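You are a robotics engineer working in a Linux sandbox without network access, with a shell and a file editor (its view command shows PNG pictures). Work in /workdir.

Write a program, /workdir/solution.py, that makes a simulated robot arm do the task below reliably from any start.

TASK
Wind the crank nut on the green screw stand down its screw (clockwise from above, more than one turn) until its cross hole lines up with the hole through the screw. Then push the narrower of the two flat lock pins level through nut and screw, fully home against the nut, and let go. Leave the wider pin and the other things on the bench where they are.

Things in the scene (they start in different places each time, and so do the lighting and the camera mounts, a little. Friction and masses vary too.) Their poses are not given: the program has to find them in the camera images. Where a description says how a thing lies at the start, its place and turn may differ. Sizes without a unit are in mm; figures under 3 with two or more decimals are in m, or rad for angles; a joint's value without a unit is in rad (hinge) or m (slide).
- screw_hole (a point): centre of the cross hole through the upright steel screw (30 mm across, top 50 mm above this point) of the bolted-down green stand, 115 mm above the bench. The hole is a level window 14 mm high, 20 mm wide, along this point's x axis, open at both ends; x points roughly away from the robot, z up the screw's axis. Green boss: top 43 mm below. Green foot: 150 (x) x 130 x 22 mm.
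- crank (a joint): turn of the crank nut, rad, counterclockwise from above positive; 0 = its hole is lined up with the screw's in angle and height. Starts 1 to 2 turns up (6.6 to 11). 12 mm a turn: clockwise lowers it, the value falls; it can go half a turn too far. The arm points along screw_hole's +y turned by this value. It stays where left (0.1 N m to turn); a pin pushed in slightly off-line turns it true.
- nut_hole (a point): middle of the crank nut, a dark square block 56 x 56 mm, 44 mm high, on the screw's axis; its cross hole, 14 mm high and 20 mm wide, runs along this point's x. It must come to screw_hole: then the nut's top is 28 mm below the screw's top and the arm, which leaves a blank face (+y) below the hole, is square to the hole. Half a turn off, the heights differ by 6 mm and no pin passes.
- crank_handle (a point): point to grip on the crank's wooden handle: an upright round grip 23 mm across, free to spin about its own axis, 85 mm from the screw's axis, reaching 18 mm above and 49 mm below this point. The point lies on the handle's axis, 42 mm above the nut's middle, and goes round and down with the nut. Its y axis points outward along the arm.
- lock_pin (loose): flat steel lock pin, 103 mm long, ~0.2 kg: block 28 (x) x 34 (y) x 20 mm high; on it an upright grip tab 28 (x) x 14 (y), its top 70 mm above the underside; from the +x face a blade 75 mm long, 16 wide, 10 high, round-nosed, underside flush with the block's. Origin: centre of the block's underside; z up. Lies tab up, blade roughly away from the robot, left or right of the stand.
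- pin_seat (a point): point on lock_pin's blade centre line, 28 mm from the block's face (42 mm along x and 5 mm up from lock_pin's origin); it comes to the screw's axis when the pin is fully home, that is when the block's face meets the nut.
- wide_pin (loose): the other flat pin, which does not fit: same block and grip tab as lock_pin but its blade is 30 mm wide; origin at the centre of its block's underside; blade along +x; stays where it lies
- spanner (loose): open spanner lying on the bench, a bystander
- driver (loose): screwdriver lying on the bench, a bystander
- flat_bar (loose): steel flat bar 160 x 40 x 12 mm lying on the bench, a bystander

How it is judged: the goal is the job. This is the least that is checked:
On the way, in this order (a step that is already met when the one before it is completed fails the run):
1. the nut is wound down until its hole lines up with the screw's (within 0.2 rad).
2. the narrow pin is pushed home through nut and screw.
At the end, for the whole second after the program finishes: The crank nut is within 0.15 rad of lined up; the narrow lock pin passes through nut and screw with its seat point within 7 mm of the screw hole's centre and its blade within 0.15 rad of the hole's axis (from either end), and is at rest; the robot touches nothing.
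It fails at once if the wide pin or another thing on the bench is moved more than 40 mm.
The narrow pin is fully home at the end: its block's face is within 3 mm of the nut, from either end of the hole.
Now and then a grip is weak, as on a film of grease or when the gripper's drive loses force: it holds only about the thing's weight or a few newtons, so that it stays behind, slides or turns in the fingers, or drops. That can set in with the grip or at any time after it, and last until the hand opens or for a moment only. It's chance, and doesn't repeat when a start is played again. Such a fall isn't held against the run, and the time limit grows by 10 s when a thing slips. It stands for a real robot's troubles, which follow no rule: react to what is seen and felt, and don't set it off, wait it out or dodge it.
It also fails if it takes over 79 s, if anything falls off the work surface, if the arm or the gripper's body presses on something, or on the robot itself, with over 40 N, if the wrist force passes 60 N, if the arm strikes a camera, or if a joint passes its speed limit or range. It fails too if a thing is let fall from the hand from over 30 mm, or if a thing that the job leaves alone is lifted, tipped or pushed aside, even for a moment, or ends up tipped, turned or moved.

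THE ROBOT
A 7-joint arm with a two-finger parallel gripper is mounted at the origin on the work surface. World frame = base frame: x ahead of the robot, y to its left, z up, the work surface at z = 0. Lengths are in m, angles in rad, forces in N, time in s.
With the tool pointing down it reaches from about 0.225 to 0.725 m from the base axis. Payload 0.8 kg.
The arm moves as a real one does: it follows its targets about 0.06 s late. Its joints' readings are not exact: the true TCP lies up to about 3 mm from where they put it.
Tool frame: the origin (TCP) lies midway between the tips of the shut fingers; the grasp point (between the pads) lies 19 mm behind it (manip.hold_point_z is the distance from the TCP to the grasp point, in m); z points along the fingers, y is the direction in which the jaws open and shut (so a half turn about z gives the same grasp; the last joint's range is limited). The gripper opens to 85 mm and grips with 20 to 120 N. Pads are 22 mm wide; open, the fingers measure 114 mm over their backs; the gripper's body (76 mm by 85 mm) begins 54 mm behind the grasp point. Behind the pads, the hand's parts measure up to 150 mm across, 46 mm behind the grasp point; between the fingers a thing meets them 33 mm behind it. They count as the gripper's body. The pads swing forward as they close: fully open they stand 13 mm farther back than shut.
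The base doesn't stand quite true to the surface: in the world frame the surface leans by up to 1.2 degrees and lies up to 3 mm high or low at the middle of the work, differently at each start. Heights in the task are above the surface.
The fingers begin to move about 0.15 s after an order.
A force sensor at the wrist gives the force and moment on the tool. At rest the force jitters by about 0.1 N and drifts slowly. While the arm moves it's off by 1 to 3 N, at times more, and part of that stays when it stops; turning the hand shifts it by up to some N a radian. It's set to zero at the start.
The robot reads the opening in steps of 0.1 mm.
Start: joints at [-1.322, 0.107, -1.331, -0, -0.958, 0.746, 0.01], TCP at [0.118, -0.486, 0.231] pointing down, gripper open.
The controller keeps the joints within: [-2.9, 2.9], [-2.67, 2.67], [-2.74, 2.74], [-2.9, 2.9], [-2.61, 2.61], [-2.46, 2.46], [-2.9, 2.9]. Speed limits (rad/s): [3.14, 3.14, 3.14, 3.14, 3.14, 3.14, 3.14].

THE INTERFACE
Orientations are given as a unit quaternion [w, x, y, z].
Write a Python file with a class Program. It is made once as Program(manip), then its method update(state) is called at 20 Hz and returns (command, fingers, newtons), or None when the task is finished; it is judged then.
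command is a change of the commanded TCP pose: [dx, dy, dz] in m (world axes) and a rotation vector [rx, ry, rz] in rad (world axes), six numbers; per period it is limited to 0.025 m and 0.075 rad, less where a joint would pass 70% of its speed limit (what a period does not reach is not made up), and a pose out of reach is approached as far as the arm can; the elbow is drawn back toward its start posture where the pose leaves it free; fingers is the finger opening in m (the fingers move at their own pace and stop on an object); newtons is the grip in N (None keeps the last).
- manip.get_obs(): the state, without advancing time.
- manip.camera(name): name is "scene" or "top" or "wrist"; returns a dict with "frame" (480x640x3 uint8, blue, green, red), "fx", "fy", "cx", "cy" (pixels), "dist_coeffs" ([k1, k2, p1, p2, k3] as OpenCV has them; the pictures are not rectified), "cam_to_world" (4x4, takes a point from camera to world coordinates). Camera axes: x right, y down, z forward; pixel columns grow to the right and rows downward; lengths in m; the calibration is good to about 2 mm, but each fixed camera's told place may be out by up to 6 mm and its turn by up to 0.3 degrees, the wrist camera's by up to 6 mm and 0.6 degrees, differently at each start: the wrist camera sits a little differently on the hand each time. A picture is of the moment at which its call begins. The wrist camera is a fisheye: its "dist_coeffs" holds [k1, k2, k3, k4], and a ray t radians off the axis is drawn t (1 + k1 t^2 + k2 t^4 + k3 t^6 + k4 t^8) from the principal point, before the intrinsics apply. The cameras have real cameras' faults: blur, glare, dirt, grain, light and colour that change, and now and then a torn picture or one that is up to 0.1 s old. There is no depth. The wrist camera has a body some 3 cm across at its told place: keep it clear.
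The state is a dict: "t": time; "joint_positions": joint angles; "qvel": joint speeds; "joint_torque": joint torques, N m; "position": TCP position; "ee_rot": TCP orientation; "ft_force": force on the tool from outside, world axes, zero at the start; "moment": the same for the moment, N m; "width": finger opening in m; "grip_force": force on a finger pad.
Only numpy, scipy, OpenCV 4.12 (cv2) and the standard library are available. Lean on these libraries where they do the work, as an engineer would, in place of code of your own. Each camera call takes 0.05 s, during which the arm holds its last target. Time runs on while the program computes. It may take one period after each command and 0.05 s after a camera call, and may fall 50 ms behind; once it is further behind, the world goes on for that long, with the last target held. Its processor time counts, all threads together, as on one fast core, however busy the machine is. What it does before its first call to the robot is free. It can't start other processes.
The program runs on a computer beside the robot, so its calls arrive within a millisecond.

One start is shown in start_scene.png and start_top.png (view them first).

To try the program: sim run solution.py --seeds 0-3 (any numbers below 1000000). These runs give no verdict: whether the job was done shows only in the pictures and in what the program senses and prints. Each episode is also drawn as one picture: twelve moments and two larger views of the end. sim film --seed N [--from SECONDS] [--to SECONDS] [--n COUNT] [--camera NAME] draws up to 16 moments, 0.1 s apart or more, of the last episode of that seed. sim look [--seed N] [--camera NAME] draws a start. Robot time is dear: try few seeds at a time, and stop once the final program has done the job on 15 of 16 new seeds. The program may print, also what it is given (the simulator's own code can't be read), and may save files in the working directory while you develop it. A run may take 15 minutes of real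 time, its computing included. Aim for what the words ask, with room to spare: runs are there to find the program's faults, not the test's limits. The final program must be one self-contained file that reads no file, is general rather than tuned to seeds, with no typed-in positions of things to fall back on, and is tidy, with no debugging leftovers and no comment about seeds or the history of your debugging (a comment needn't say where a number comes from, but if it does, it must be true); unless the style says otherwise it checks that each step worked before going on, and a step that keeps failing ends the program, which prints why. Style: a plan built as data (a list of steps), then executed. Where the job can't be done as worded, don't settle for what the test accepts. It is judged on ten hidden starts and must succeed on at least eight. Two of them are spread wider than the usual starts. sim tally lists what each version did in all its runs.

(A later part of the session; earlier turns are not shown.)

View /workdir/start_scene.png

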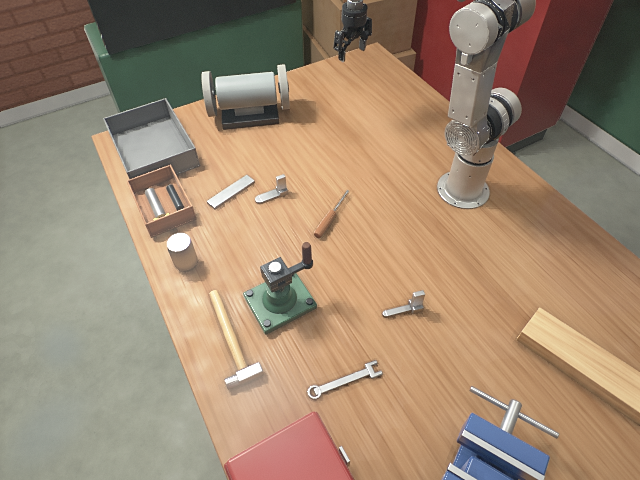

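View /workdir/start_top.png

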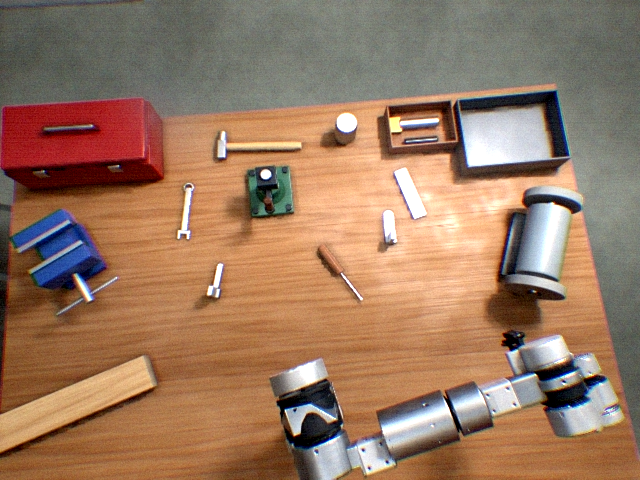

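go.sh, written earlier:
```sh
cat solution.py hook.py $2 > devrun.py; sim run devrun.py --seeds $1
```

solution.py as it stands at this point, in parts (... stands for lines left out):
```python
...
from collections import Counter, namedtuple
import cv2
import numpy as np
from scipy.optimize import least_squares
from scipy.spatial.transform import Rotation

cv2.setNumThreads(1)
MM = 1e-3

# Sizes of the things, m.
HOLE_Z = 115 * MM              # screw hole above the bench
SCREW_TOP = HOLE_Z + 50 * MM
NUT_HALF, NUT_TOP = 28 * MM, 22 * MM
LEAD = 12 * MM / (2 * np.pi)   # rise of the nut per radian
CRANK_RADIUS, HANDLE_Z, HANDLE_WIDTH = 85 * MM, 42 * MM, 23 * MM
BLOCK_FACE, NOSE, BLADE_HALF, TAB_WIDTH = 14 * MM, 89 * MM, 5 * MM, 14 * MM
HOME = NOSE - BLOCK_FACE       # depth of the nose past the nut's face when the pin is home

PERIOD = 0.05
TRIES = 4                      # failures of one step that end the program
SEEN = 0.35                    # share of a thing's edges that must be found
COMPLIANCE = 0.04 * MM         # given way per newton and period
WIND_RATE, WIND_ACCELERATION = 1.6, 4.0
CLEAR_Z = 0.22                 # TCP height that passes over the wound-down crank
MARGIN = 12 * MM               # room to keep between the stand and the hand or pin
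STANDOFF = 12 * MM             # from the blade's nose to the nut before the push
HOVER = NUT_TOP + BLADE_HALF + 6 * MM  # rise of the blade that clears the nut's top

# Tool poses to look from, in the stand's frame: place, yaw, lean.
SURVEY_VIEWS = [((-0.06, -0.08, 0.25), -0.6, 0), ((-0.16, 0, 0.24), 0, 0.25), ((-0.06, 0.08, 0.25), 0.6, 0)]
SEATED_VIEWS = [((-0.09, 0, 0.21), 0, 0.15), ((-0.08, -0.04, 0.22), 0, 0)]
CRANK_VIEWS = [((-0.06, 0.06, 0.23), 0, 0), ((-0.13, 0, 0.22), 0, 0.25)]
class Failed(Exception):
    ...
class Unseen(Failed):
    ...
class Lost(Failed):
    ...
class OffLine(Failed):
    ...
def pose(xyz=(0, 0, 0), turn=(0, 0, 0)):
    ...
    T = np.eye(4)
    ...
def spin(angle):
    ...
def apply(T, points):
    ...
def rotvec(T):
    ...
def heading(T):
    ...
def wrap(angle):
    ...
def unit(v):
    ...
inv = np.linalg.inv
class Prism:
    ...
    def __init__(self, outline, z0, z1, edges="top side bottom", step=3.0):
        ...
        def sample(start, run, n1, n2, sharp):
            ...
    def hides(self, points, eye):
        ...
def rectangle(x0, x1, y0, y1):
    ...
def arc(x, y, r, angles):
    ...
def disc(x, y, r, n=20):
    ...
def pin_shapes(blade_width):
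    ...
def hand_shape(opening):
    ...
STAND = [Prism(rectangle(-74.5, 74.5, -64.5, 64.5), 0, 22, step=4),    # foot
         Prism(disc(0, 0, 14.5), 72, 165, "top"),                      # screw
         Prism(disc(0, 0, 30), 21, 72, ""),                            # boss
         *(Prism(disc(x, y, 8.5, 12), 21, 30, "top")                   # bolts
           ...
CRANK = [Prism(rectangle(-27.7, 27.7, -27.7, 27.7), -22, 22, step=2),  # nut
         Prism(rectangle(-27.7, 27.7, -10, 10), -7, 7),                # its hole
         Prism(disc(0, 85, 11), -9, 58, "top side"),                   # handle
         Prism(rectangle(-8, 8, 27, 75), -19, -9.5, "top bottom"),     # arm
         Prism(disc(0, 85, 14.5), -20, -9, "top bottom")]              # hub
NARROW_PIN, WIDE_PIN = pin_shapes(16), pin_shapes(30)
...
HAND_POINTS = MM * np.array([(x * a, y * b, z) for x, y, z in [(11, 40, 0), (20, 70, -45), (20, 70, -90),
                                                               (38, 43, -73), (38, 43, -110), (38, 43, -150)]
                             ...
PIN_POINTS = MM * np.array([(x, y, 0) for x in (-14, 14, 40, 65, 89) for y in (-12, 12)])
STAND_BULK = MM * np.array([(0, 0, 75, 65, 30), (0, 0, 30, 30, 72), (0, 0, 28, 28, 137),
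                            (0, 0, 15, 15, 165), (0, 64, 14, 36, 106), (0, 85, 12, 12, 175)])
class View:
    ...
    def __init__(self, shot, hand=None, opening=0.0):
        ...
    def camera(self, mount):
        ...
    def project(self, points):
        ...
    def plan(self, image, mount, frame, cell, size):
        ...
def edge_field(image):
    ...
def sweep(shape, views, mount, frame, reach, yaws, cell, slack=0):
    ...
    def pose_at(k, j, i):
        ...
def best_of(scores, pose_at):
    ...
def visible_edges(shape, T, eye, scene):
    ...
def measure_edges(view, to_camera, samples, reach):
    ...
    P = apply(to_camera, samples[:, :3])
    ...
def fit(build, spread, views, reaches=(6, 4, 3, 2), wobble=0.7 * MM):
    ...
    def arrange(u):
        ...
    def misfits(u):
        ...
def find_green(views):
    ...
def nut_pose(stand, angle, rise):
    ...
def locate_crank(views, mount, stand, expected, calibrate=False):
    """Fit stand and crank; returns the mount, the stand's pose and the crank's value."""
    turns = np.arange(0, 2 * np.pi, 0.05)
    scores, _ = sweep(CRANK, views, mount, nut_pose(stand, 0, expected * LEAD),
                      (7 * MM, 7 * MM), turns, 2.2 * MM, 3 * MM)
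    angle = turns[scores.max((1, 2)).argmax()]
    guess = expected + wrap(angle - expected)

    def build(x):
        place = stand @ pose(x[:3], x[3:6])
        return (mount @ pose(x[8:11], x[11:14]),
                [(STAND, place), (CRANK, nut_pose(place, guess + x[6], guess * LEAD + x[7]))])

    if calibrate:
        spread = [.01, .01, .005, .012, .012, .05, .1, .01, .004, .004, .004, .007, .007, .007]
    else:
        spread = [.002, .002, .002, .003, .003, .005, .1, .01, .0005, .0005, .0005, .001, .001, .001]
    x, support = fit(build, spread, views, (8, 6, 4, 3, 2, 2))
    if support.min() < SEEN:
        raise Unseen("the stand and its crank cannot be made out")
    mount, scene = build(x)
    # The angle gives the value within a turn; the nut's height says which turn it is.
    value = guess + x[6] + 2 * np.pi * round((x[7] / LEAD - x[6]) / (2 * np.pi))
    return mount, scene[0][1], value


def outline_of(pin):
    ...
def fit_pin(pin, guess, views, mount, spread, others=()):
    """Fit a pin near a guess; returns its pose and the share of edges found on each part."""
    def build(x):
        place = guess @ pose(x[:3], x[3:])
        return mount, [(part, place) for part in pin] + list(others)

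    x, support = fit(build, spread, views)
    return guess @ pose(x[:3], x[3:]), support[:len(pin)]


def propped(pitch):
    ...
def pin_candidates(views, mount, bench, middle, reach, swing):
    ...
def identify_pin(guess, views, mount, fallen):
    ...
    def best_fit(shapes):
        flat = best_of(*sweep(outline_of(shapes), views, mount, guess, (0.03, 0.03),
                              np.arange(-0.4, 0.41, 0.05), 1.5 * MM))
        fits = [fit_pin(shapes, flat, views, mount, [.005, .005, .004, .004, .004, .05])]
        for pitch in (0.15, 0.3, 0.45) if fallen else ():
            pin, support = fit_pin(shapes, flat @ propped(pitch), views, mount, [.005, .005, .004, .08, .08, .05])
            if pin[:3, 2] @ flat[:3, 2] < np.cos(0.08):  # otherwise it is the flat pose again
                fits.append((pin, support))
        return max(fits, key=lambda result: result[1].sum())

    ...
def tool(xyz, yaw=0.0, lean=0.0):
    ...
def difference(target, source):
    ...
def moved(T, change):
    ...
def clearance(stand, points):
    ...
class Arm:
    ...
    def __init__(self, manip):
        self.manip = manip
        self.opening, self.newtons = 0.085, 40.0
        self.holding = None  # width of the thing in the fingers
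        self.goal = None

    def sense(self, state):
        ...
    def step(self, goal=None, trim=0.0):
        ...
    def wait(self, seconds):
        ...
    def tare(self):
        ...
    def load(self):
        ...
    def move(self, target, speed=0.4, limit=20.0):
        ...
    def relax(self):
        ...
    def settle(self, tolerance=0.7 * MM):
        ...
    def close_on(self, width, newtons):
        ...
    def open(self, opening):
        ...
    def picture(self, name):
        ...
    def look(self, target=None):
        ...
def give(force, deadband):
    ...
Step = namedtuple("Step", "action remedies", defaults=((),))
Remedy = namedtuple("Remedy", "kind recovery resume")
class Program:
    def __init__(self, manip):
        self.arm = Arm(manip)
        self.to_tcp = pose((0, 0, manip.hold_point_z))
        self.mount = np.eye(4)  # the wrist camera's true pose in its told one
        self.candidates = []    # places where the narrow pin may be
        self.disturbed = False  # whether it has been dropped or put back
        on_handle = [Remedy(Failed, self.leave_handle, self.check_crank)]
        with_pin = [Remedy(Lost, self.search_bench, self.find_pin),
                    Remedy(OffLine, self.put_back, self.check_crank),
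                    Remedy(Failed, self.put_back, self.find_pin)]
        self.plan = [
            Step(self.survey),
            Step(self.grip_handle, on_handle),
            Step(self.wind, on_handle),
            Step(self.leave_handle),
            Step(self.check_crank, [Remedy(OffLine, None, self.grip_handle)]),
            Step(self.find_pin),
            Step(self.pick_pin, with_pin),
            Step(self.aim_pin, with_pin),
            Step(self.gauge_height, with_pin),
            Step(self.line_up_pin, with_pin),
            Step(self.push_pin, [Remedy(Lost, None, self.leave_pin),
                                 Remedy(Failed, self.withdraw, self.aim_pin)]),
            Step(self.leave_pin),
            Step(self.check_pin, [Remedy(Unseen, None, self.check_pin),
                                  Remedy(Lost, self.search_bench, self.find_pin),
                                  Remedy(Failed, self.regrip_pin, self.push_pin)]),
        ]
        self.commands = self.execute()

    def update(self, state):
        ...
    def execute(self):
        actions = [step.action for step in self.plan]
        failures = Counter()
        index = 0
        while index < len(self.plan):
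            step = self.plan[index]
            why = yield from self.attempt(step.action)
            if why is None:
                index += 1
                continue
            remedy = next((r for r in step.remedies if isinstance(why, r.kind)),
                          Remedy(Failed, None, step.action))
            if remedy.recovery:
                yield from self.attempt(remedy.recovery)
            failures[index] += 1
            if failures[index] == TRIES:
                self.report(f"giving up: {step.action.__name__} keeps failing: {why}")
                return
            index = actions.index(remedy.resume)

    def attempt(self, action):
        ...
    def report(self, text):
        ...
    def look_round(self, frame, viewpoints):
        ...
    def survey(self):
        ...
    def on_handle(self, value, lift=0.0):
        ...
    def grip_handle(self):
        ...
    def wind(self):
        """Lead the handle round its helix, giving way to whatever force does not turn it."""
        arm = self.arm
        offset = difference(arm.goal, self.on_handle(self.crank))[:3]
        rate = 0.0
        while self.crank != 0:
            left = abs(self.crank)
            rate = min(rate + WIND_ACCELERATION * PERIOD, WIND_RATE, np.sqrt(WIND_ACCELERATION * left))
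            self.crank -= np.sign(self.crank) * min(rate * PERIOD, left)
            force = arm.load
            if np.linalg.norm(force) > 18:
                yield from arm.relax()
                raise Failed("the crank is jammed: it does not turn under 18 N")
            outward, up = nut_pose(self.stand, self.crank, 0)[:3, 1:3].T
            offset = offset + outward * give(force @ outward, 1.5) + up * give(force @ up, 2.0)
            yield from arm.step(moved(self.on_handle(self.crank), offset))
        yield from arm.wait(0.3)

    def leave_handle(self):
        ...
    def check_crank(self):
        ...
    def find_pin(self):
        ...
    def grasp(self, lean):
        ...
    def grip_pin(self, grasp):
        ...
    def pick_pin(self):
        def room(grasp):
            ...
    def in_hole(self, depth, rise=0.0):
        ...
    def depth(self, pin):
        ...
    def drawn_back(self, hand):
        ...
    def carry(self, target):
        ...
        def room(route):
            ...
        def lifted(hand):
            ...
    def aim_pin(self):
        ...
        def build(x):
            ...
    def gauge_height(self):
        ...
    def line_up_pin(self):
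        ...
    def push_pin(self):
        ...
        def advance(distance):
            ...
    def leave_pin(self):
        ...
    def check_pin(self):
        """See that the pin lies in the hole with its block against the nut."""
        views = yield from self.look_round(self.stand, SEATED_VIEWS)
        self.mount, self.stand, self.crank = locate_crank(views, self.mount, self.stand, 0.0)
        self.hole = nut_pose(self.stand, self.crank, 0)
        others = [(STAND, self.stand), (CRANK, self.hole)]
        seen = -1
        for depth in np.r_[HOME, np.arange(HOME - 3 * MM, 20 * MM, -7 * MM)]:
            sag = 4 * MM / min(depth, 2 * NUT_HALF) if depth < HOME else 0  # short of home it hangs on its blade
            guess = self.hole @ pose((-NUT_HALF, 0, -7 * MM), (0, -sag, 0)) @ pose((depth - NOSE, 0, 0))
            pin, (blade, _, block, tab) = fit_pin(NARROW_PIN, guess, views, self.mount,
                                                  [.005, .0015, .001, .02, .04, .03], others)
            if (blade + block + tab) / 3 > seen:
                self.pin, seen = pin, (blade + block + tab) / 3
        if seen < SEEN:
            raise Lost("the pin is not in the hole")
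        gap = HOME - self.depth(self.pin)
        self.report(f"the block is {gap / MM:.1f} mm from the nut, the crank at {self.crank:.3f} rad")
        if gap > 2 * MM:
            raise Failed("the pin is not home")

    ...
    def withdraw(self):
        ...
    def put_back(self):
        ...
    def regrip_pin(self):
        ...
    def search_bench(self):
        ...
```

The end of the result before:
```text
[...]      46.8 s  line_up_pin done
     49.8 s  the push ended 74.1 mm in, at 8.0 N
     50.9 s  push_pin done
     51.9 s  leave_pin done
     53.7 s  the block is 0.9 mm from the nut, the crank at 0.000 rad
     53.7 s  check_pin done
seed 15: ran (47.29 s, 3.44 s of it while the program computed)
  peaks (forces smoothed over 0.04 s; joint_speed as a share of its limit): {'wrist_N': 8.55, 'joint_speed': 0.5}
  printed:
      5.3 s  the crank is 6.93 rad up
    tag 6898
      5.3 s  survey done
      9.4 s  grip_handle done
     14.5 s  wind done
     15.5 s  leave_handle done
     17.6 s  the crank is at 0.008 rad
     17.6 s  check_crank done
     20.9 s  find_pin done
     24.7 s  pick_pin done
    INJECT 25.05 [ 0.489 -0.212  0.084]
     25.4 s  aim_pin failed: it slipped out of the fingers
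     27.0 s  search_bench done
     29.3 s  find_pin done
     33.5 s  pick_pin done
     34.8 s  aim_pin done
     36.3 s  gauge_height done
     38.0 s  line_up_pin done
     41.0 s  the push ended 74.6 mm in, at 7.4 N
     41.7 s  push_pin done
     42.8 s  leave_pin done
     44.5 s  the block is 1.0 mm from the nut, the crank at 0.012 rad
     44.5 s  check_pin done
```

```bash
cd /workdir; python3 - <<'E'
s=open('solution.py').read()
def rep(a,b):
    global s
    assert s.count(a)==1,a
    s=s.replace(a,b)
rep('SCREW_TOP = HOLE_Z + 50 * MM\n','')
rep('WIND_RATE, WIND_ACCELERATION = 1.6, 4.0\n','WIND_RATE, WIND_ACCELERATION = 1.6, 4.0  # rad/s, rad/s^2\nJAM_FORCE = 18.0               # on the handle; a free crank needs about 1 N\n')
rep('> 18:','> JAM_FORCE:');rep('''"the crank is jammed: it does not turn under 18 N"''','''f"the crank is jammed: it does not turn under {JAM_FORCE:.0f} N"''')
rep('''            if remedy.recovery:
                yield from self.attempt(remedy.recovery)
            failures[index] += 1
''','''            failures[index] += 1
            if remedy.recovery and (failures[index] < TRIES or self.arm.holding):
                yield from self.attempt(remedy.recovery)
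''')
rep('''fit_pin(shapes, flat @ propped(pitch), views, mount, [.005''','''fit_pin(shapes, flat @ propped(pitch), views, mount,
                                   [.005''')
rep('''            sag = 4 * MM / min(depth, 2 * NUT_HALF) if depth < HOME else 0  # short of home it hangs on its blade
''','''            # Short of home the pin hangs on its blade, tilted by the play in the hole.
            sag = 4 * MM / min(depth, 2 * NUT_HALF) if depth < HOME else 0
''')
rep('''        self.mount = np.eye(4)  # the wrist camera's true pose in its told one
''','''        self.mount = np.eye(4)  # the wrist camera's true pose in its told one
        self.views = []         # pictures to search for the pin in
        self.stand = self.hole = self.pin = None  # poses in the world, as last measured
        self.crank = None       # rad above lined up
        self.held = None        # the pin's pose in the tool frame
        self.picked_from = self.picked_at = None  # poses of pin and tool at the last pick
''')
rep('''        self.goal = None

''','''        self.goal = None     # commanded tool pose
        self.zero = np.zeros(3)

''')
rep('''    if calibrate:
''','''    # Spreads of the stand's place and turn, the crank's angle and rise, the mount's place and turn.
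    if calibrate:
''')
rep('''        def build(x):
            stand = self.stand @ pose(x[:3])
''','''        def build(x):  # the stand's shift, the nut's turn, the pin's shift and turn in the pads
            stand = self.stand @ pose(x[:3])
''')
open('solution.py','w').write(s)
E
wc -l solution.py; sed -n '140,215p;462,700p' solution.py
cat > xpb.py <<'E'

_P2=Program
class Program(_P2):
    n=0
    def gauge_height(s):
        yield from _P2.gauge_height(s)
        s.n+=1
        if s.n==1: raise Failed('forced')
        if s.n==2: s.hole=s.hole@pose((0,0,.005))
E
sh go.sh 119 xpb.py; sim tally | tail -4
```

```text
951 solution.py
def pin_shapes(blade_width):
    """Blade, nose, block and tab. The nose repeats the blade's tip so that it is scored apart."""
    r = blade_width / 2
    outline = [(13, r), (13, -r)] + arc(89 - r, 0, r, np.linspace(-np.pi / 2, np.pi / 2, 9))
    blade, nose = Prism(outline, 0, 10, step=2), Prism(outline, 0, 10, "top", step=0.7)
    nose.samples = nose.samples[nose.samples[:, 0] > NOSE - 0.4 * r * MM]
    return [[blade], [nose], [Prism(rectangle(-14, 14, -17, 17), 0, 20, step=2)],
            [Prism(rectangle(-13.7, 13.7, -6.7, 6.7), 19, 70, "top side", step=2)]]


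def hand_shape(opening):
    """Generous outline of the gripper in the tool frame: it only hides things."""
    y = opening / MM / 2
    return [Prism(rectangle(-12, 12, y + 1, y + 20), -50, 0, ""),      # fingers
            Prism(rectangle(-12, 12, -y - 20, -y - 1), -50, 0, ""),
            Prism(rectangle(-20, 20, y - 2, 80), -200, -50, ""),       # their links
            Prism(rectangle(-20, 20, -80, -y + 2), -200, -50, ""),
            Prism(rectangle(-40, 40, -45, 45), -200, -72, "")]         # body


# The outlines as they show in pictures, where rounded edges take a little off the sizes.
STAND = [Prism(rectangle(-74.5, 74.5, -64.5, 64.5), 0, 22, step=4),    # foot
         Prism(disc(0, 0, 14.5), 72, 165, "top"),                      # screw
         Prism(disc(0, 0, 30), 21, 72, ""),                            # boss
         *(Prism(disc(x, y, 8.5, 12), 21, 30, "top")                   # bolts
           for x in (-60.5, 60.5) for y in (-50.5, 50.5))]
CRANK = [Prism(rectangle(-27.7, 27.7, -27.7, 27.7), -22, 22, step=2),  # nut
         Prism(rectangle(-27.7, 27.7, -10, 10), -7, 7),                # its hole
         Prism(disc(0, 85, 11), -9, 58, "top side"),                   # handle
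         Prism(rectangle(-8, 8, 27, 75), -19, -9.5, "top bottom"),     # arm
         Prism(disc(0, 85, 14.5), -20, -9, "top bottom")]              # hub
NARROW_PIN, WIDE_PIN = pin_shapes(16), pin_shapes(30)

# For clearance: points on the hand (tool frame) and on the pin, and upright boxes
# (x, y, half length, half width, top) round the stand with its crank wound down.
HAND_POINTS = MM * np.array([(x * a, y * b, z) for x, y, z in [(11, 40, 0), (20, 70, -45), (20, 70, -90),
                                                               (38, 43, -73), (38, 43, -110), (38, 43, -150)]
                             for a in (-1, 0, 1) for b in (-1, -0.5, 0, 0.5, 1)])
PIN_POINTS = MM * np.array([(x, y, 0) for x in (-14, 14, 40, 65, 89) for y in (-12, 12)])
STAND_BULK = MM * np.array([(0, 0, 75, 65, 30), (0, 0, 30, 30, 72), (0, 0, 28, 28, 137),
                            (0, 0, 15, 15, 165), (0, 64, 14, 36, 106), (0, 85, 12, 12, 175)])


# ------------------------------------------------------------------ vision

class View:
    """A picture with its camera; `hand` is the tool's pose if the camera rides on it."""

    def __init__(self, shot, hand=None, opening=0.0):
        self.K = np.array([[shot["fx"], 0, shot["cx"]], [0, shot["fy"], shot["cy"]], [0, 0, 1]])
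        self.dist = np.array(shot["dist_coeffs"], float)
        self.told = np.array(shot["cam_to_world"])
        self.hand = hand
        self.screen = [] if hand is None else [(hand_shape(opening), hand)]
        b, g, r = cv2.split(np.sqrt(shot["frame"].astype(np.float32) + 4))
        # Brightness, and colour weighted up: grain and shadows change the colour least.
        self.image = cv2.merge([(b + g + r) / 3, 1.5 * (r - b), 1.5 * (g - r)])

    def camera(self, mount):
        return self.told if self.hand is None else self.told @ mount

    def project(self, points):
        """Pixels of points in the camera frame."""
        lens = cv2 if self.hand is None else cv2.fisheye
        zero = np.zeros(3)
        return lens.projectPoints(points[:, None], zero, zero, self.K, self.dist)[0][:, 0]

    def plan(self, image, mount, frame, cell, size):
        """The image laid out on the xy plane of a frame: x along columns, y along rows."""
        T = inv(self.camera(mount)) @ frame
        to_ray = np.c_[T[:3, 0] * cell, T[:3, 1] * cell, T[:3, 3]]
        lens = cv2 if self.hand is None else cv2.fisheye
        maps = lens.initUndistortRectifyMap(self.K, self.dist, inv(to_ray), np.eye(3), size, cv2.CV_32FC1)
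        return cv2.remap(image, *maps, cv2.INTER_LINEAR, borderMode=cv2.BORDER_REPLICATE)




def clearance(stand, points):
    """Least distance of world points from the stand."""
    p = apply(inv(stand), points)[:, None]
    beside = (np.abs(p[..., :2] - STAND_BULK[:, :2]) - STAND_BULK[:, 2:4]).max(2)
    return np.maximum(beside, p[..., 2] - STAND_BULK[:, 4]).min()


class Arm:
    """Motions, as generators that yield one command a period."""

    def __init__(self, manip):
        self.manip = manip
        self.opening, self.newtons = 0.085, 40.0
        self.holding = None  # width of the thing in the fingers
        self.goal = None     # commanded tool pose
        self.zero = np.zeros(3)

    def sense(self, state):
        self.state = state
        self.pose = pose(state["position"])
        self.pose[:3, :3] = Rotation.from_quat(state["ee_rot"], scalar_first=True).as_matrix()
        self.force = np.array(state["ft_force"])
        if self.goal is None:
            self.goal = self.pose

    def step(self, goal=None, trim=0.0):
        """One period toward a new goal; `trim` corrects the command but not the goal."""
        goal = self.goal if goal is None else goal
        command = difference(goal, self.goal) + trim
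        self.goal = goal
        yield command, self.opening, self.newtons
        if self.holding and abs(self.state["width"] - self.holding) > 4 * MM:
            self.holding = None
            raise Lost("it slipped out of the fingers")

    def wait(self, seconds):
        for _ in range(round(seconds / PERIOD)):
            yield from self.step()

    def tare(self):
        """Take the force at rest as the zero for `load`."""
        readings = []
        for _ in range(3):
            yield from self.step()
            readings.append(self.force)
        self.zero = np.mean(readings, 0)

    @property
    def load(self):
        return self.force - self.zero

    def move(self, target, speed=0.4, limit=20.0):
        """Straight, smooth move; backs off and fails if the force changes by more than `limit`."""
        start, change, bias = self.goal, difference(target, self.goal), self.force
        distance, angle = np.linalg.norm(change[:3]), np.linalg.norm(change[3:])
        seconds = max(1.57 * distance / speed, 1.57 * angle / 1.35, (1.8 * distance) ** (1 / 3), 0.2)
        for s in np.linspace(0, np.pi, int(seconds / PERIOD) + 2)[1:]:
            yield from self.step(moved(start, change * (1 - np.cos(s)) / 2))
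            if np.linalg.norm(self.force - bias) > limit:
                yield from self.relax()
                raise Failed("the hand ran into something")

    def relax(self):
        """Bring the goal back to where the hand is, which takes the load off."""
        change = difference(self.pose, self.goal)[:3]
        for _ in range(2):
            yield from self.step(moved(self.goal, change / 2))
        yield from self.wait(0.15)

    def settle(self, tolerance=0.7 * MM):
        """Take out what is left between the goal and the measured pose."""
        yield from self.wait(0.25)
        close = 0
        for _ in range(20):
            error = difference(self.goal, self.pose)
            close = close + 1 if np.linalg.norm(error * (1, 1, 1, .1, .1, .1)) < tolerance else 0
            if close == 2:
                return
            yield from self.step(trim=np.clip(0.18 * error, -0.01, 0.01))
        if np.linalg.norm(error[:3]) > 4 * MM:
            raise Failed("the arm does not reach its goal")

    def close_on(self, width, newtons):
        """Shut the fingers, giving way sideways, and check what is between them."""
        yield from self.tare()
        self.opening, self.newtons = 0.0, newtons
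        jaws, widths = self.goal[:3, 1], []
        for _ in range(24):
            push = give(self.load @ jaws, 1.0)
            yield from self.step(moved(self.goal, jaws * push))
            widths.append(self.state["width"])
            if len(widths) > 7 and np.ptp(widths[-4:]) < 0.25 * MM and push == 0:
                break
        if abs(widths[-1] - width) > 3 * MM:
            raise Failed(f"the fingers closed to {widths[-1] / MM:.1f} mm")
        self.holding = width

    def open(self, opening):
        self.holding, self.opening = None, opening
        for _ in range(30):
            yield from self.step()
            if self.state["width"] > opening - 4 * MM:
                return

    def picture(self, name):
        """The median of three pictures, which drops grain and a torn or late one."""
        self.sense(self.manip.get_obs())
        shots = [self.manip.camera(name) for _ in range(3)]
        a, b, c = (shot["frame"] for shot in shots)
        shot = dict(shots[1], frame=np.maximum(np.minimum(a, b), np.minimum(np.maximum(a, b), c)))
        return View(shot, self.pose, self.state["width"]) if name == "wrist" else View(shot)

    def look(self, target=None):
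        """Wrist picture from a pose, taken once the arm is still."""
        if target is not None:
            yield from self.move(target)
            yield from self.wait(0.2)
        for _ in range(10):
            before = self.pose
            yield from self.step()
            if np.linalg.norm(difference(self.pose, before)[:3]) < 0.25 * MM:
                break
        return self.picture("wrist")


def give(force, deadband):
    """How far to give way to a force in one period."""
    return np.clip(COMPLIANCE * (force - np.clip(force, -deadband, deadband)), -MM, MM)


# --------------------------------------------------------------------- job

# After a failure the first remedy for that kind is taken: its recovery runs, if it has one, and
# the plan carries on from `resume`. A step without a remedy is simply tried again.
Step = namedtuple("Step", "action remedies", defaults=((),))
Remedy = namedtuple("Remedy", "kind recovery resume")


class Program:
    def __init__(self, manip):
        self.arm = Arm(manip)
        self.to_tcp = pose((0, 0, manip.hold_point_z))
        self.mount = np.eye(4)  # the wrist camera's true pose in its told one
        self.views = []         # pictures to search for the pin in
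        self.stand = self.hole = self.pin = None  # poses in the world, as last measured
        self.crank = None       # rad above lined up
        self.held = None        # the pin's pose in the tool frame
        self.picked_from = self.picked_at = None  # poses of pin and tool at the last pick
        self.candidates = []    # places where the narrow pin may be
        self.disturbed = False  # whether it has been dropped or put back
        on_handle = [Remedy(Failed, self.leave_handle, self.check_crank)]
        with_pin = [Remedy(Lost, self.search_bench, self.find_pin),
                    Remedy(OffLine, self.put_back, self.check_crank),
                    Remedy(Failed, self.put_back, self.find_pin)]
        self.plan = [
            Step(self.survey),
            Step(self.grip_handle, on_handle),
            Step(self.wind, on_handle),
            Step(self.leave_handle),
            Step(self.check_crank, [Remedy(OffLine, None, self.grip_handle)]),
            Step(self.find_pin),
            Step(self.pick_pin, with_pin),
            Step(self.aim_pin, with_pin),
            Step(self.gauge_height, with_pin),
            Step(self.line_up_pin, with_pin),
            Step(self.push_pin, [Remedy(Lost, None, self.leave_pin),
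                                 Remedy(Failed, self.withdraw, self.aim_pin)]),
            Step(self.leave_pin),
            Step(self.check_pin, [Remedy(Unseen, None, self.check_pin),
                                  Remedy(Lost, self.search_bench, self.find_pin),
                                  Remedy(Failed, self.regrip_pin, self.push_pin)]),
        ]
        self.commands = self.execute()

    def update(self, state):
        self.arm.sense(state)
        return next(self.commands, None)

    def execute(self):
        actions = [step.action for step in self.plan]
        failures = Counter()
        index = 0
        while index < len(self.plan):
            step = self.plan[index]
            why = yield from self.attempt(step.action)
            if why is None:
                index += 1
                continue
            remedy = next((r for r in step.remedies if isinstance(why, r.kind)),
                          Remedy(Failed, None, step.action))
            failures[index] += 1
            if remedy.recovery and (failures[index] < TRIES or self.arm.holding):
                yield from self.attempt(remedy.recovery)
            if failures[index] == TRIES:
                self.report(f"giving up: {step.action.__name__} keeps failing: {why}")
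                return
            index = actions.index(remedy.resume)

    def attempt(self, action):
        """Run one action; returns its failure, if any."""
        try:
            yield from action()
        except Failed as why:
            self.report(f"{action.__name__} failed: {why}")
            return why
        self.report(f"{action.__name__} done")

    def report(self, text):
        print(f"{self.arm.state['t']:5.1f} s  {text}")

    def look_round(self, frame, viewpoints):
        """Wrist pictures from several poses; the way to the first leads over the stand."""
        arm = self.arm
        targets = [frame @ tool(*viewpoint) for viewpoint in viewpoints]
        if arm.goal[2, 3] < CLEAR_Z - 0.025:
            yield from arm.move(moved(arm.goal, np.array([0, 0, CLEAR_Z - arm.goal[2, 3]])))
        arm.opening = 0.085
        views = []
        for target in targets:
            views.append((yield from arm.look(target)))
        return views

    # The crank

    def survey(self):
        """Find the stand and the crank, and how the wrist camera sits on the hand."""
        self.views = [self.arm.picture(name) for name in ("top", "scene")]
        rough = find_green(self.views)
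        rough = rough @ spin(np.arctan2(rough[1, 3], rough[0, 3]))
        views = yield from self.look_round(rough, SURVEY_VIEWS)
        self.views += views
        stand = best_of(*sweep(STAND, views, self.mount, rough, (0.04, 0.04),
                               np.arange(-1, 1, 0.04), 2 * MM, 4 * MM))
        self.mount, self.stand, self.crank = locate_crank(views, self.mount, stand, 3 * np.pi, True)
        self.report(f"the crank is {self.crank:.2f} rad up")

    def on_handle(self, value, lift=0.0):
seed 119: ran (61.85 s, 4.25 s of it while the program computed)
  peaks (forces smoothed over 0.04 s; joint_speed as a share of its limit): {'wrist_N': 8.92, 'joint_speed': 0.48}
  printed:
      5.8 s  the crank is 9.93 rad up
    tag 3512
      5.8 s  survey done
     10.4 s  grip_handle done
     17.4 s  wind done
     18.3 s  leave_handle done
     20.6 s  the crank is at 0.001 rad
     20.6 s  check_crank done
     24.0 s  find_pin done
     27.9 s  pick_pin done
     29.6 s  aim_pin done
     31.4 s  gauge_height failed: forced
     34.8 s  put_back done
     37.8 s  find_pin done
     42.0 s  pick_pin done
     43.7 s  aim_pin done
     45.4 s  gauge_height done
     47.1 s  line_up_pin done
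     47.8 s  push_pin failed: the blade is blocked -0 mm in
     48.1 s  withdraw done
     49.1 s  aim_pin done
     50.7 s  gauge_height done
     52.4 s  line_up_pin done
     55.4 s  the push ended 74.2 mm in, at 8.0 N
     56.0 s  push_pin done
     57.1 s  leave_pin done
     58.8 s  the block is -0.0 mm from the nut, the crank at 0.001 rad
     58.8 s  check_pin done
seed 119 drawn, picture: /workdir/pics/film_41_119.png
1 run
version 16, devrun.py: 2 runs, on seeds 12-13; peak wrist force 8 N, highest fall 95 mm, largest shift of a thing to be left alone 73 mm
version 17, devrun.py: 1 runs, on seeds 15; peak wrist force 9 N, highest fall 112 mm, largest shift of a thing to be left alone 22 mm
version 18, devrun.py: 1 runs, on seeds 119; peak wrist force 9 N, highest fall 1 mm, largest shift of a thing to be left alone 0 mm
The program as it stands hasn't run.
```

```bash
cd /workdir; sim film --seed 15 --from 24.8 --to 34 --n 12 --camera wrist
```

```text
picture: /workdir/pics/part_4_15.png
```

View /workdir/pics/part_4_15.png

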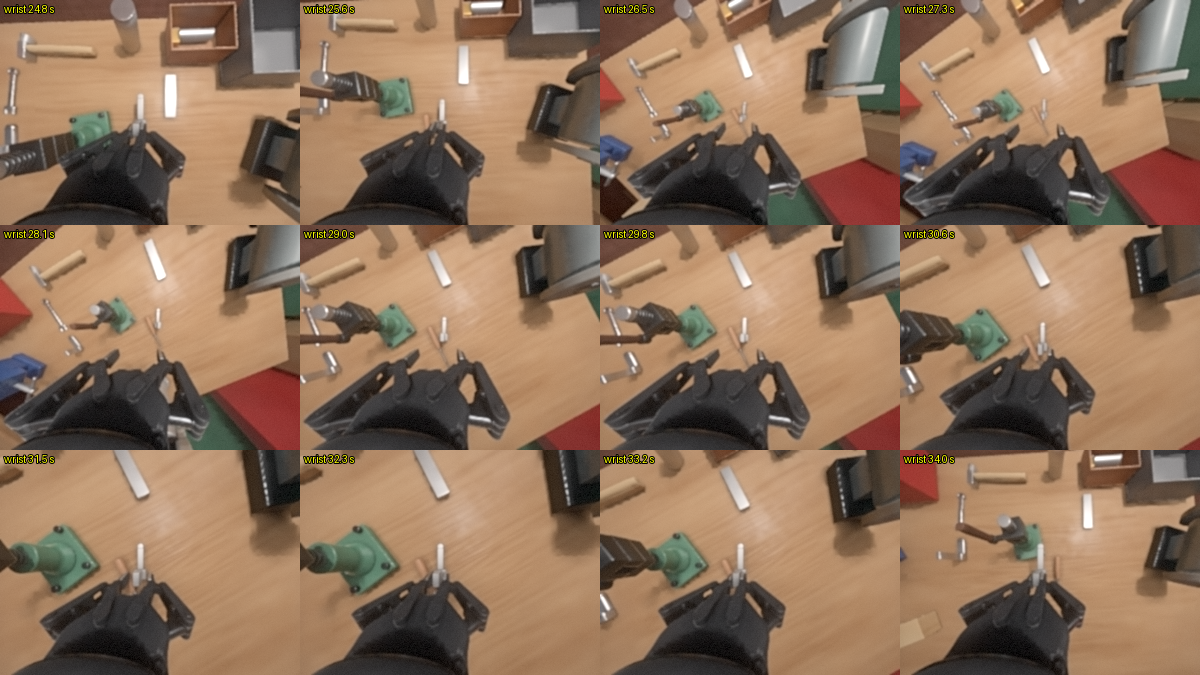

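```bash
cd /workdir; sim run solution.py --seeds 2000-2007 | grep -v ' done$'
```

```text
seed 2000: ran (42.33 s, 3.12 s of it while the program computed)
  peaks (forces smoothed over 0.04 s; joint_speed as a share of its limit): {'wrist_N': 7.62, 'joint_speed': 0.43}
  printed:
      5.8 s  the crank is 9.45 rad up
     20.1 s  the crank is at -0.004 rad
     36.2 s  the push ended 74.9 mm in, at 7.0 N
     39.6 s  the block is 0.9 mm from the nut, the crank at -0.006 rad
seed 2001: ran (42.02 s, 2.72 s of it while the program computed)
  peaks (forces smoothed over 0.04 s; joint_speed as a share of its limit): {'wrist_N': 8.19, 'joint_speed': 0.41}
  printed:
      6.0 s  the crank is 9.37 rad up
     19.8 s  the crank is at -0.008 rad
     36.1 s  the push ended 74.7 mm in, at 7.6 N
     39.6 s  the block is 0.3 mm from the nut, the crank at -0.011 rad
seed 2002: ran (42.08 s, 2.83 s of it while the program computed)
  peaks (forces smoothed over 0.04 s; joint_speed as a share of its limit): {'wrist_N': 8.03, 'joint_speed': 0.44}
  printed:
      6.0 s  the crank is 9.64 rad up
     20.9 s  the crank is at 0.015 rad
     36.2 s  the push ended 74.2 mm in, at 7.5 N
     39.6 s  the block is -0.1 mm from the nut, the crank at 0.006 rad
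seed 2003: ran (36.49 s, 1.59 s of it while the program computed)
  peaks (forces smoothed over 0.04 s; joint_speed as a share of its limit): {'wrist_N': 23.34, 'joint_speed': 0.5}
  printed:
      5.4 s  the crank is 10.97 rad up
     10.7 s  wind failed: the crank is jammed: it does not turn under 18 N
     14.0 s  the crank is at 10.977 rad
     14.0 s  check_crank failed: the holes are not lined up
     18.8 s  wind failed: the crank is jammed: it does not turn under 18 N
     22.1 s  the crank is at 10.977 rad
     22.1 s  check_crank failed: the holes are not lined up
     26.8 s  wind failed: the crank is jammed: it does not turn under 18 N
     30.1 s  the crank is at 10.978 rad
     30.1 s  check_crank failed: the holes are not lined up
     34.2 s  wind failed: the crank is jammed: it does not turn under 18 N
     35.2 s  giving up: wind keeps failing: the crank is jammed: it does not turn under 18 N
seed 2004: ran (42.12 s, 2.62 s of it while the program computed)
  peaks (forces smoothed over 0.04 s; joint_speed as a share of its limit): {'wrist_N': 8.4, 'joint_speed': 0.44}
  printed:
      5.8 s  the crank is 9.02 rad up
     19.9 s  the crank is at -0.002 rad
     35.8 s  the push ended 74.9 mm in, at 7.4 N
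     39.5 s  the block is 0.6 mm from the nut, the crank at -0.001 rad
seed 2005: ran (39.9 s, 2.95 s of it while the program computed)
  peaks (forces smoothed over 0.04 s; joint_speed as a share of its limit): {'wrist_N': 8.53, 'joint_speed': 0.38}
  printed:
      5.5 s  the crank is 7.09 rad up
     18.2 s  the crank is at 0.014 rad
     34.0 s  the push ended 74.5 mm in, at 7.9 N
     37.5 s  the block is 0.6 mm from the nut, the crank at 0.012 rad
seed 2006: ran (40.91 s, 3.11 s of it while the program computed)
  peaks (forces smoothed over 0.04 s; joint_speed as a share of its limit): {'wrist_N': 8.02, 'joint_speed': 0.53}
  printed:
      6.6 s  the crank is 9.44 rad up
     20.6 s  the crank is at -0.007 rad
     34.9 s  the push ended 74.2 mm in, at 7.4 N
     38.1 s  the block is 1.4 mm from the nut, the crank at -0.001 rad
seed 2007: ran (35.1 s, 1.65 s of it while the program computed)
  peaks (forces smoothed over 0.04 s; joint_speed as a share of its limit): {'wrist_N': 24.54, 'joint_speed': 0.48}
  printed:
      5.4 s  the crank is 7.98 rad up
     10.8 s  wind failed: the crank is jammed: it does not turn under 18 N
     13.8 s  the crank is at 7.995 rad
     13.8 s  check_crank failed: the holes are not lined up
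     18.2 s  wind failed: the crank is jammed: it does not turn under 18 N
     21.3 s  the crank is at 8.010 rad
     21.3 s  check_crank failed: the holes are not lined up
     25.5 s  wind failed: the crank is jammed: it does not turn under 18 N
     28.6 s  the crank is at 8.028 rad
     28.6 s  check_crank failed: the holes are not lined up
     32.9 s  wind failed: the crank is jammed: it does not turn under 18 N
     33.8 s  giving up: wind keeps failing: the crank is jammed: it does not turn under 18 N
seed 2000 drawn, picture: /workdir/pics/film_49_2000.png
seed 2001 drawn, picture: /workdir/pics/film_49_2001.png
seed 2002 drawn, picture: /workdir/pics/film_49_2002.png
seed 2003 drawn, picture: /workdir/pics/film_49_2003.png
seed 2004 drawn, picture: /workdir/pics/film_49_2004.png
seed 2005 drawn, picture: /workdir/pics/film_49_2005.png
seed 2006 drawn, picture: /workdir/pics/film_49_2006.png
seed 2007 drawn, picture: /workdir/pics/film_49_2007.png
8 run
```

```bash
cd /workdir; sim run solution.py --seeds 2008-2017 | grep -v ' done$'; sim tally | tail -2
```

```text
seed 2008: ran (53.75 s, 3.45 s of it while the program computed)
  peaks (forces smoothed over 0.04 s; joint_speed as a share of its limit): {'wrist_N': 21.64, 'joint_speed': 0.56}
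  printed:
      6.3 s  survey failed: the stand and its crank cannot be made out
     12.3 s  survey failed: the stand and its crank cannot be made out
     18.1 s  survey failed: the stand and its crank cannot be made out
     23.9 s  the crank is 8.09 rad up
     29.0 s  wind failed: the crank is jammed: it does not turn under 18 N
     32.0 s  the crank is at 8.091 rad
     32.0 s  check_crank failed: the holes are not lined up
     36.5 s  wind failed: the crank is jammed: it does not turn under 18 N
     39.6 s  the crank is at 8.091 rad
     39.6 s  check_crank failed: the holes are not lined up
     44.0 s  wind failed: the crank is jammed: it does not turn under 18 N
     47.1 s  the crank is at 8.090 rad
     47.1 s  check_crank failed: the holes are not lined up
     51.5 s  wind failed: the crank is jammed: it does not turn under 18 N
     52.5 s  giving up: wind keeps failing: the crank is jammed: it does not turn under 18 N
seed 2009: ran (40.08 s, 2.83 s of it while the program computed)
  peaks (forces smoothed over 0.04 s; joint_speed as a share of its limit): {'wrist_N': 7.95, 'joint_speed': 0.4}
  printed:
      5.4 s  the crank is 8.07 rad up
     18.2 s  the crank is at 0.003 rad
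     33.8 s  the push ended 74.2 mm in, at 7.1 N
     37.2 s  the block is 0.0 mm from the nut, the crank at 0.002 rad
seed 2010: ran (43.45 s, 2.7 s of it while the program computed)
  peaks (forces smoothed over 0.04 s; joint_speed as a share of its limit): {'wrist_N': 8.59, 'joint_speed': 0.45}
  printed:
      5.8 s  the crank is 10.38 rad up
     20.3 s  the crank is at 0.003 rad
     37.5 s  the push ended 73.6 mm in, at 8.1 N
     41.0 s  the block is 0.6 mm from the nut, the crank at 0.001 rad
seed 2011: ran (41.83 s, 2.88 s of it while the program computed)
  peaks (forces smoothed over 0.04 s; joint_speed as a share of its limit): {'wrist_N': 8.51, 'joint_speed': 0.49}
  printed:
      5.3 s  the crank is 9.38 rad up
     18.9 s  the crank is at 0.005 rad
     35.6 s  the push ended 75.6 mm in, at 8.0 N
     39.1 s  the block is 1.6 mm from the nut, the crank at 0.001 rad
seed 2012: ran (42.63 s, 3.38 s of it while the program computed)
  peaks (forces smoothed over 0.04 s; joint_speed as a share of its limit): {'wrist_N': 7.92, 'joint_speed': 0.45}
  printed:
      5.8 s  the crank is 10.54 rad up
     20.4 s  the crank is at 0.007 rad
     36.0 s  the push ended 74.8 mm in, at 7.8 N
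     39.5 s  the block is -0.1 mm from the nut, the crank at 0.003 rad
seed 2013: ran (40.94 s, 2.79 s of it while the program computed)
  peaks (forces smoothed over 0.04 s; joint_speed as a share of its limit): {'wrist_N': 8.63, 'joint_speed': 0.47}
  printed:
      5.2 s  the crank is 10.29 rad up
     19.5 s  the crank is at -0.002 rad
     34.9 s  the push ended 74.6 mm in, at 8.3 N
     38.3 s  the block is 0.4 mm from the nut, the crank at -0.004 rad
seed 2014: ran (59.38 s, 3.08 s of it while the program computed)
  peaks (forces smoothed over 0.04 s; joint_speed as a share of its limit): {'wrist_N': 8.63, 'joint_speed': 0.48}
  printed:
      5.8 s  the crank is 10.08 rad up
     19.9 s  the crank is at 0.010 rad
     31.7 s  aim_pin failed: the pin has shifted in the fingers
     53.4 s  the push ended 73.7 mm in, at 7.6 N
     56.8 s  the block is 0.5 mm from the nut, the crank at 0.011 rad
seed 2015: ran (42.58 s, 3.53 s of it while the program computed)
  peaks (forces smoothed over 0.04 s; joint_speed as a share of its limit): {'wrist_N': 7.87, 'joint_speed': 0.5}
  printed:
      6.0 s  the crank is 9.00 rad up
     20.4 s  the crank is at -0.004 rad
     36.1 s  the push ended 75.6 mm in, at 7.6 N
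     39.6 s  the block is -0.1 mm from the nut, the crank at -0.006 rad
seed 2016: ran (40.84 s, 3.04 s of it while the program computed)
  peaks (forces smoothed over 0.04 s; joint_speed as a share of its limit): {'wrist_N': 8.26, 'joint_speed': 0.42}
  printed:
      5.5 s  the crank is 9.67 rad up
     19.5 s  the crank is at 0.005 rad
     34.7 s  the push ended 74.3 mm in, at 7.2 N
     38.1 s  the block is 0.8 mm from the nut, the crank at 0.004 rad
seed 2017: ran (40.88 s, 3.13 s of it while the program computed)
  peaks (forces smoothed over 0.04 s; joint_speed as a share of its limit): {'wrist_N': 7.7, 'joint_speed': 0.58}
  printed:
      5.8 s  the crank is 6.99 rad up
     18.3 s  the crank is at 0.011 rad
     34.7 s  the push ended 73.4 mm in, at 7.2 N
     38.2 s  the block is 0.5 mm from the nut, the crank at 0.007 rad
seed 2008 drawn, picture: /workdir/pics/film_59_2008.png
seed 2009 drawn, picture: /workdir/pics/film_59_2009.png
seed 2010 drawn, picture: /workdir/pics/film_59_2010.png
seed 2011 drawn, picture: /workdir/pics/film_59_2011.png
seed 2012 drawn, picture: /workdir/pics/film_59_2012.png
seed 2013 drawn, picture: /workdir/pics/film_59_2013.png
seed 2014 drawn, picture: /workdir/pics/film_59_2014.png
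seed 2015 drawn, picture: /workdir/pics/film_59_2015.png
seed 2016 drawn, picture: /workdir/pics/film_59_2016.png
seed 2017 drawn, picture: /workdir/pics/film_59_2017.png
10 run
version 18, devrun.py: 1 runs, on seeds 119; peak wrist force 9 N, highest fall 1 mm, largest shift of a thing to be left alone 0 mm
version 19, solution.py as it stands: 18 runs, on seeds 2000-2017; peak wrist force 24 N, highest fall 16 mm, largest shift of a thing to be left alone 0 mm
```

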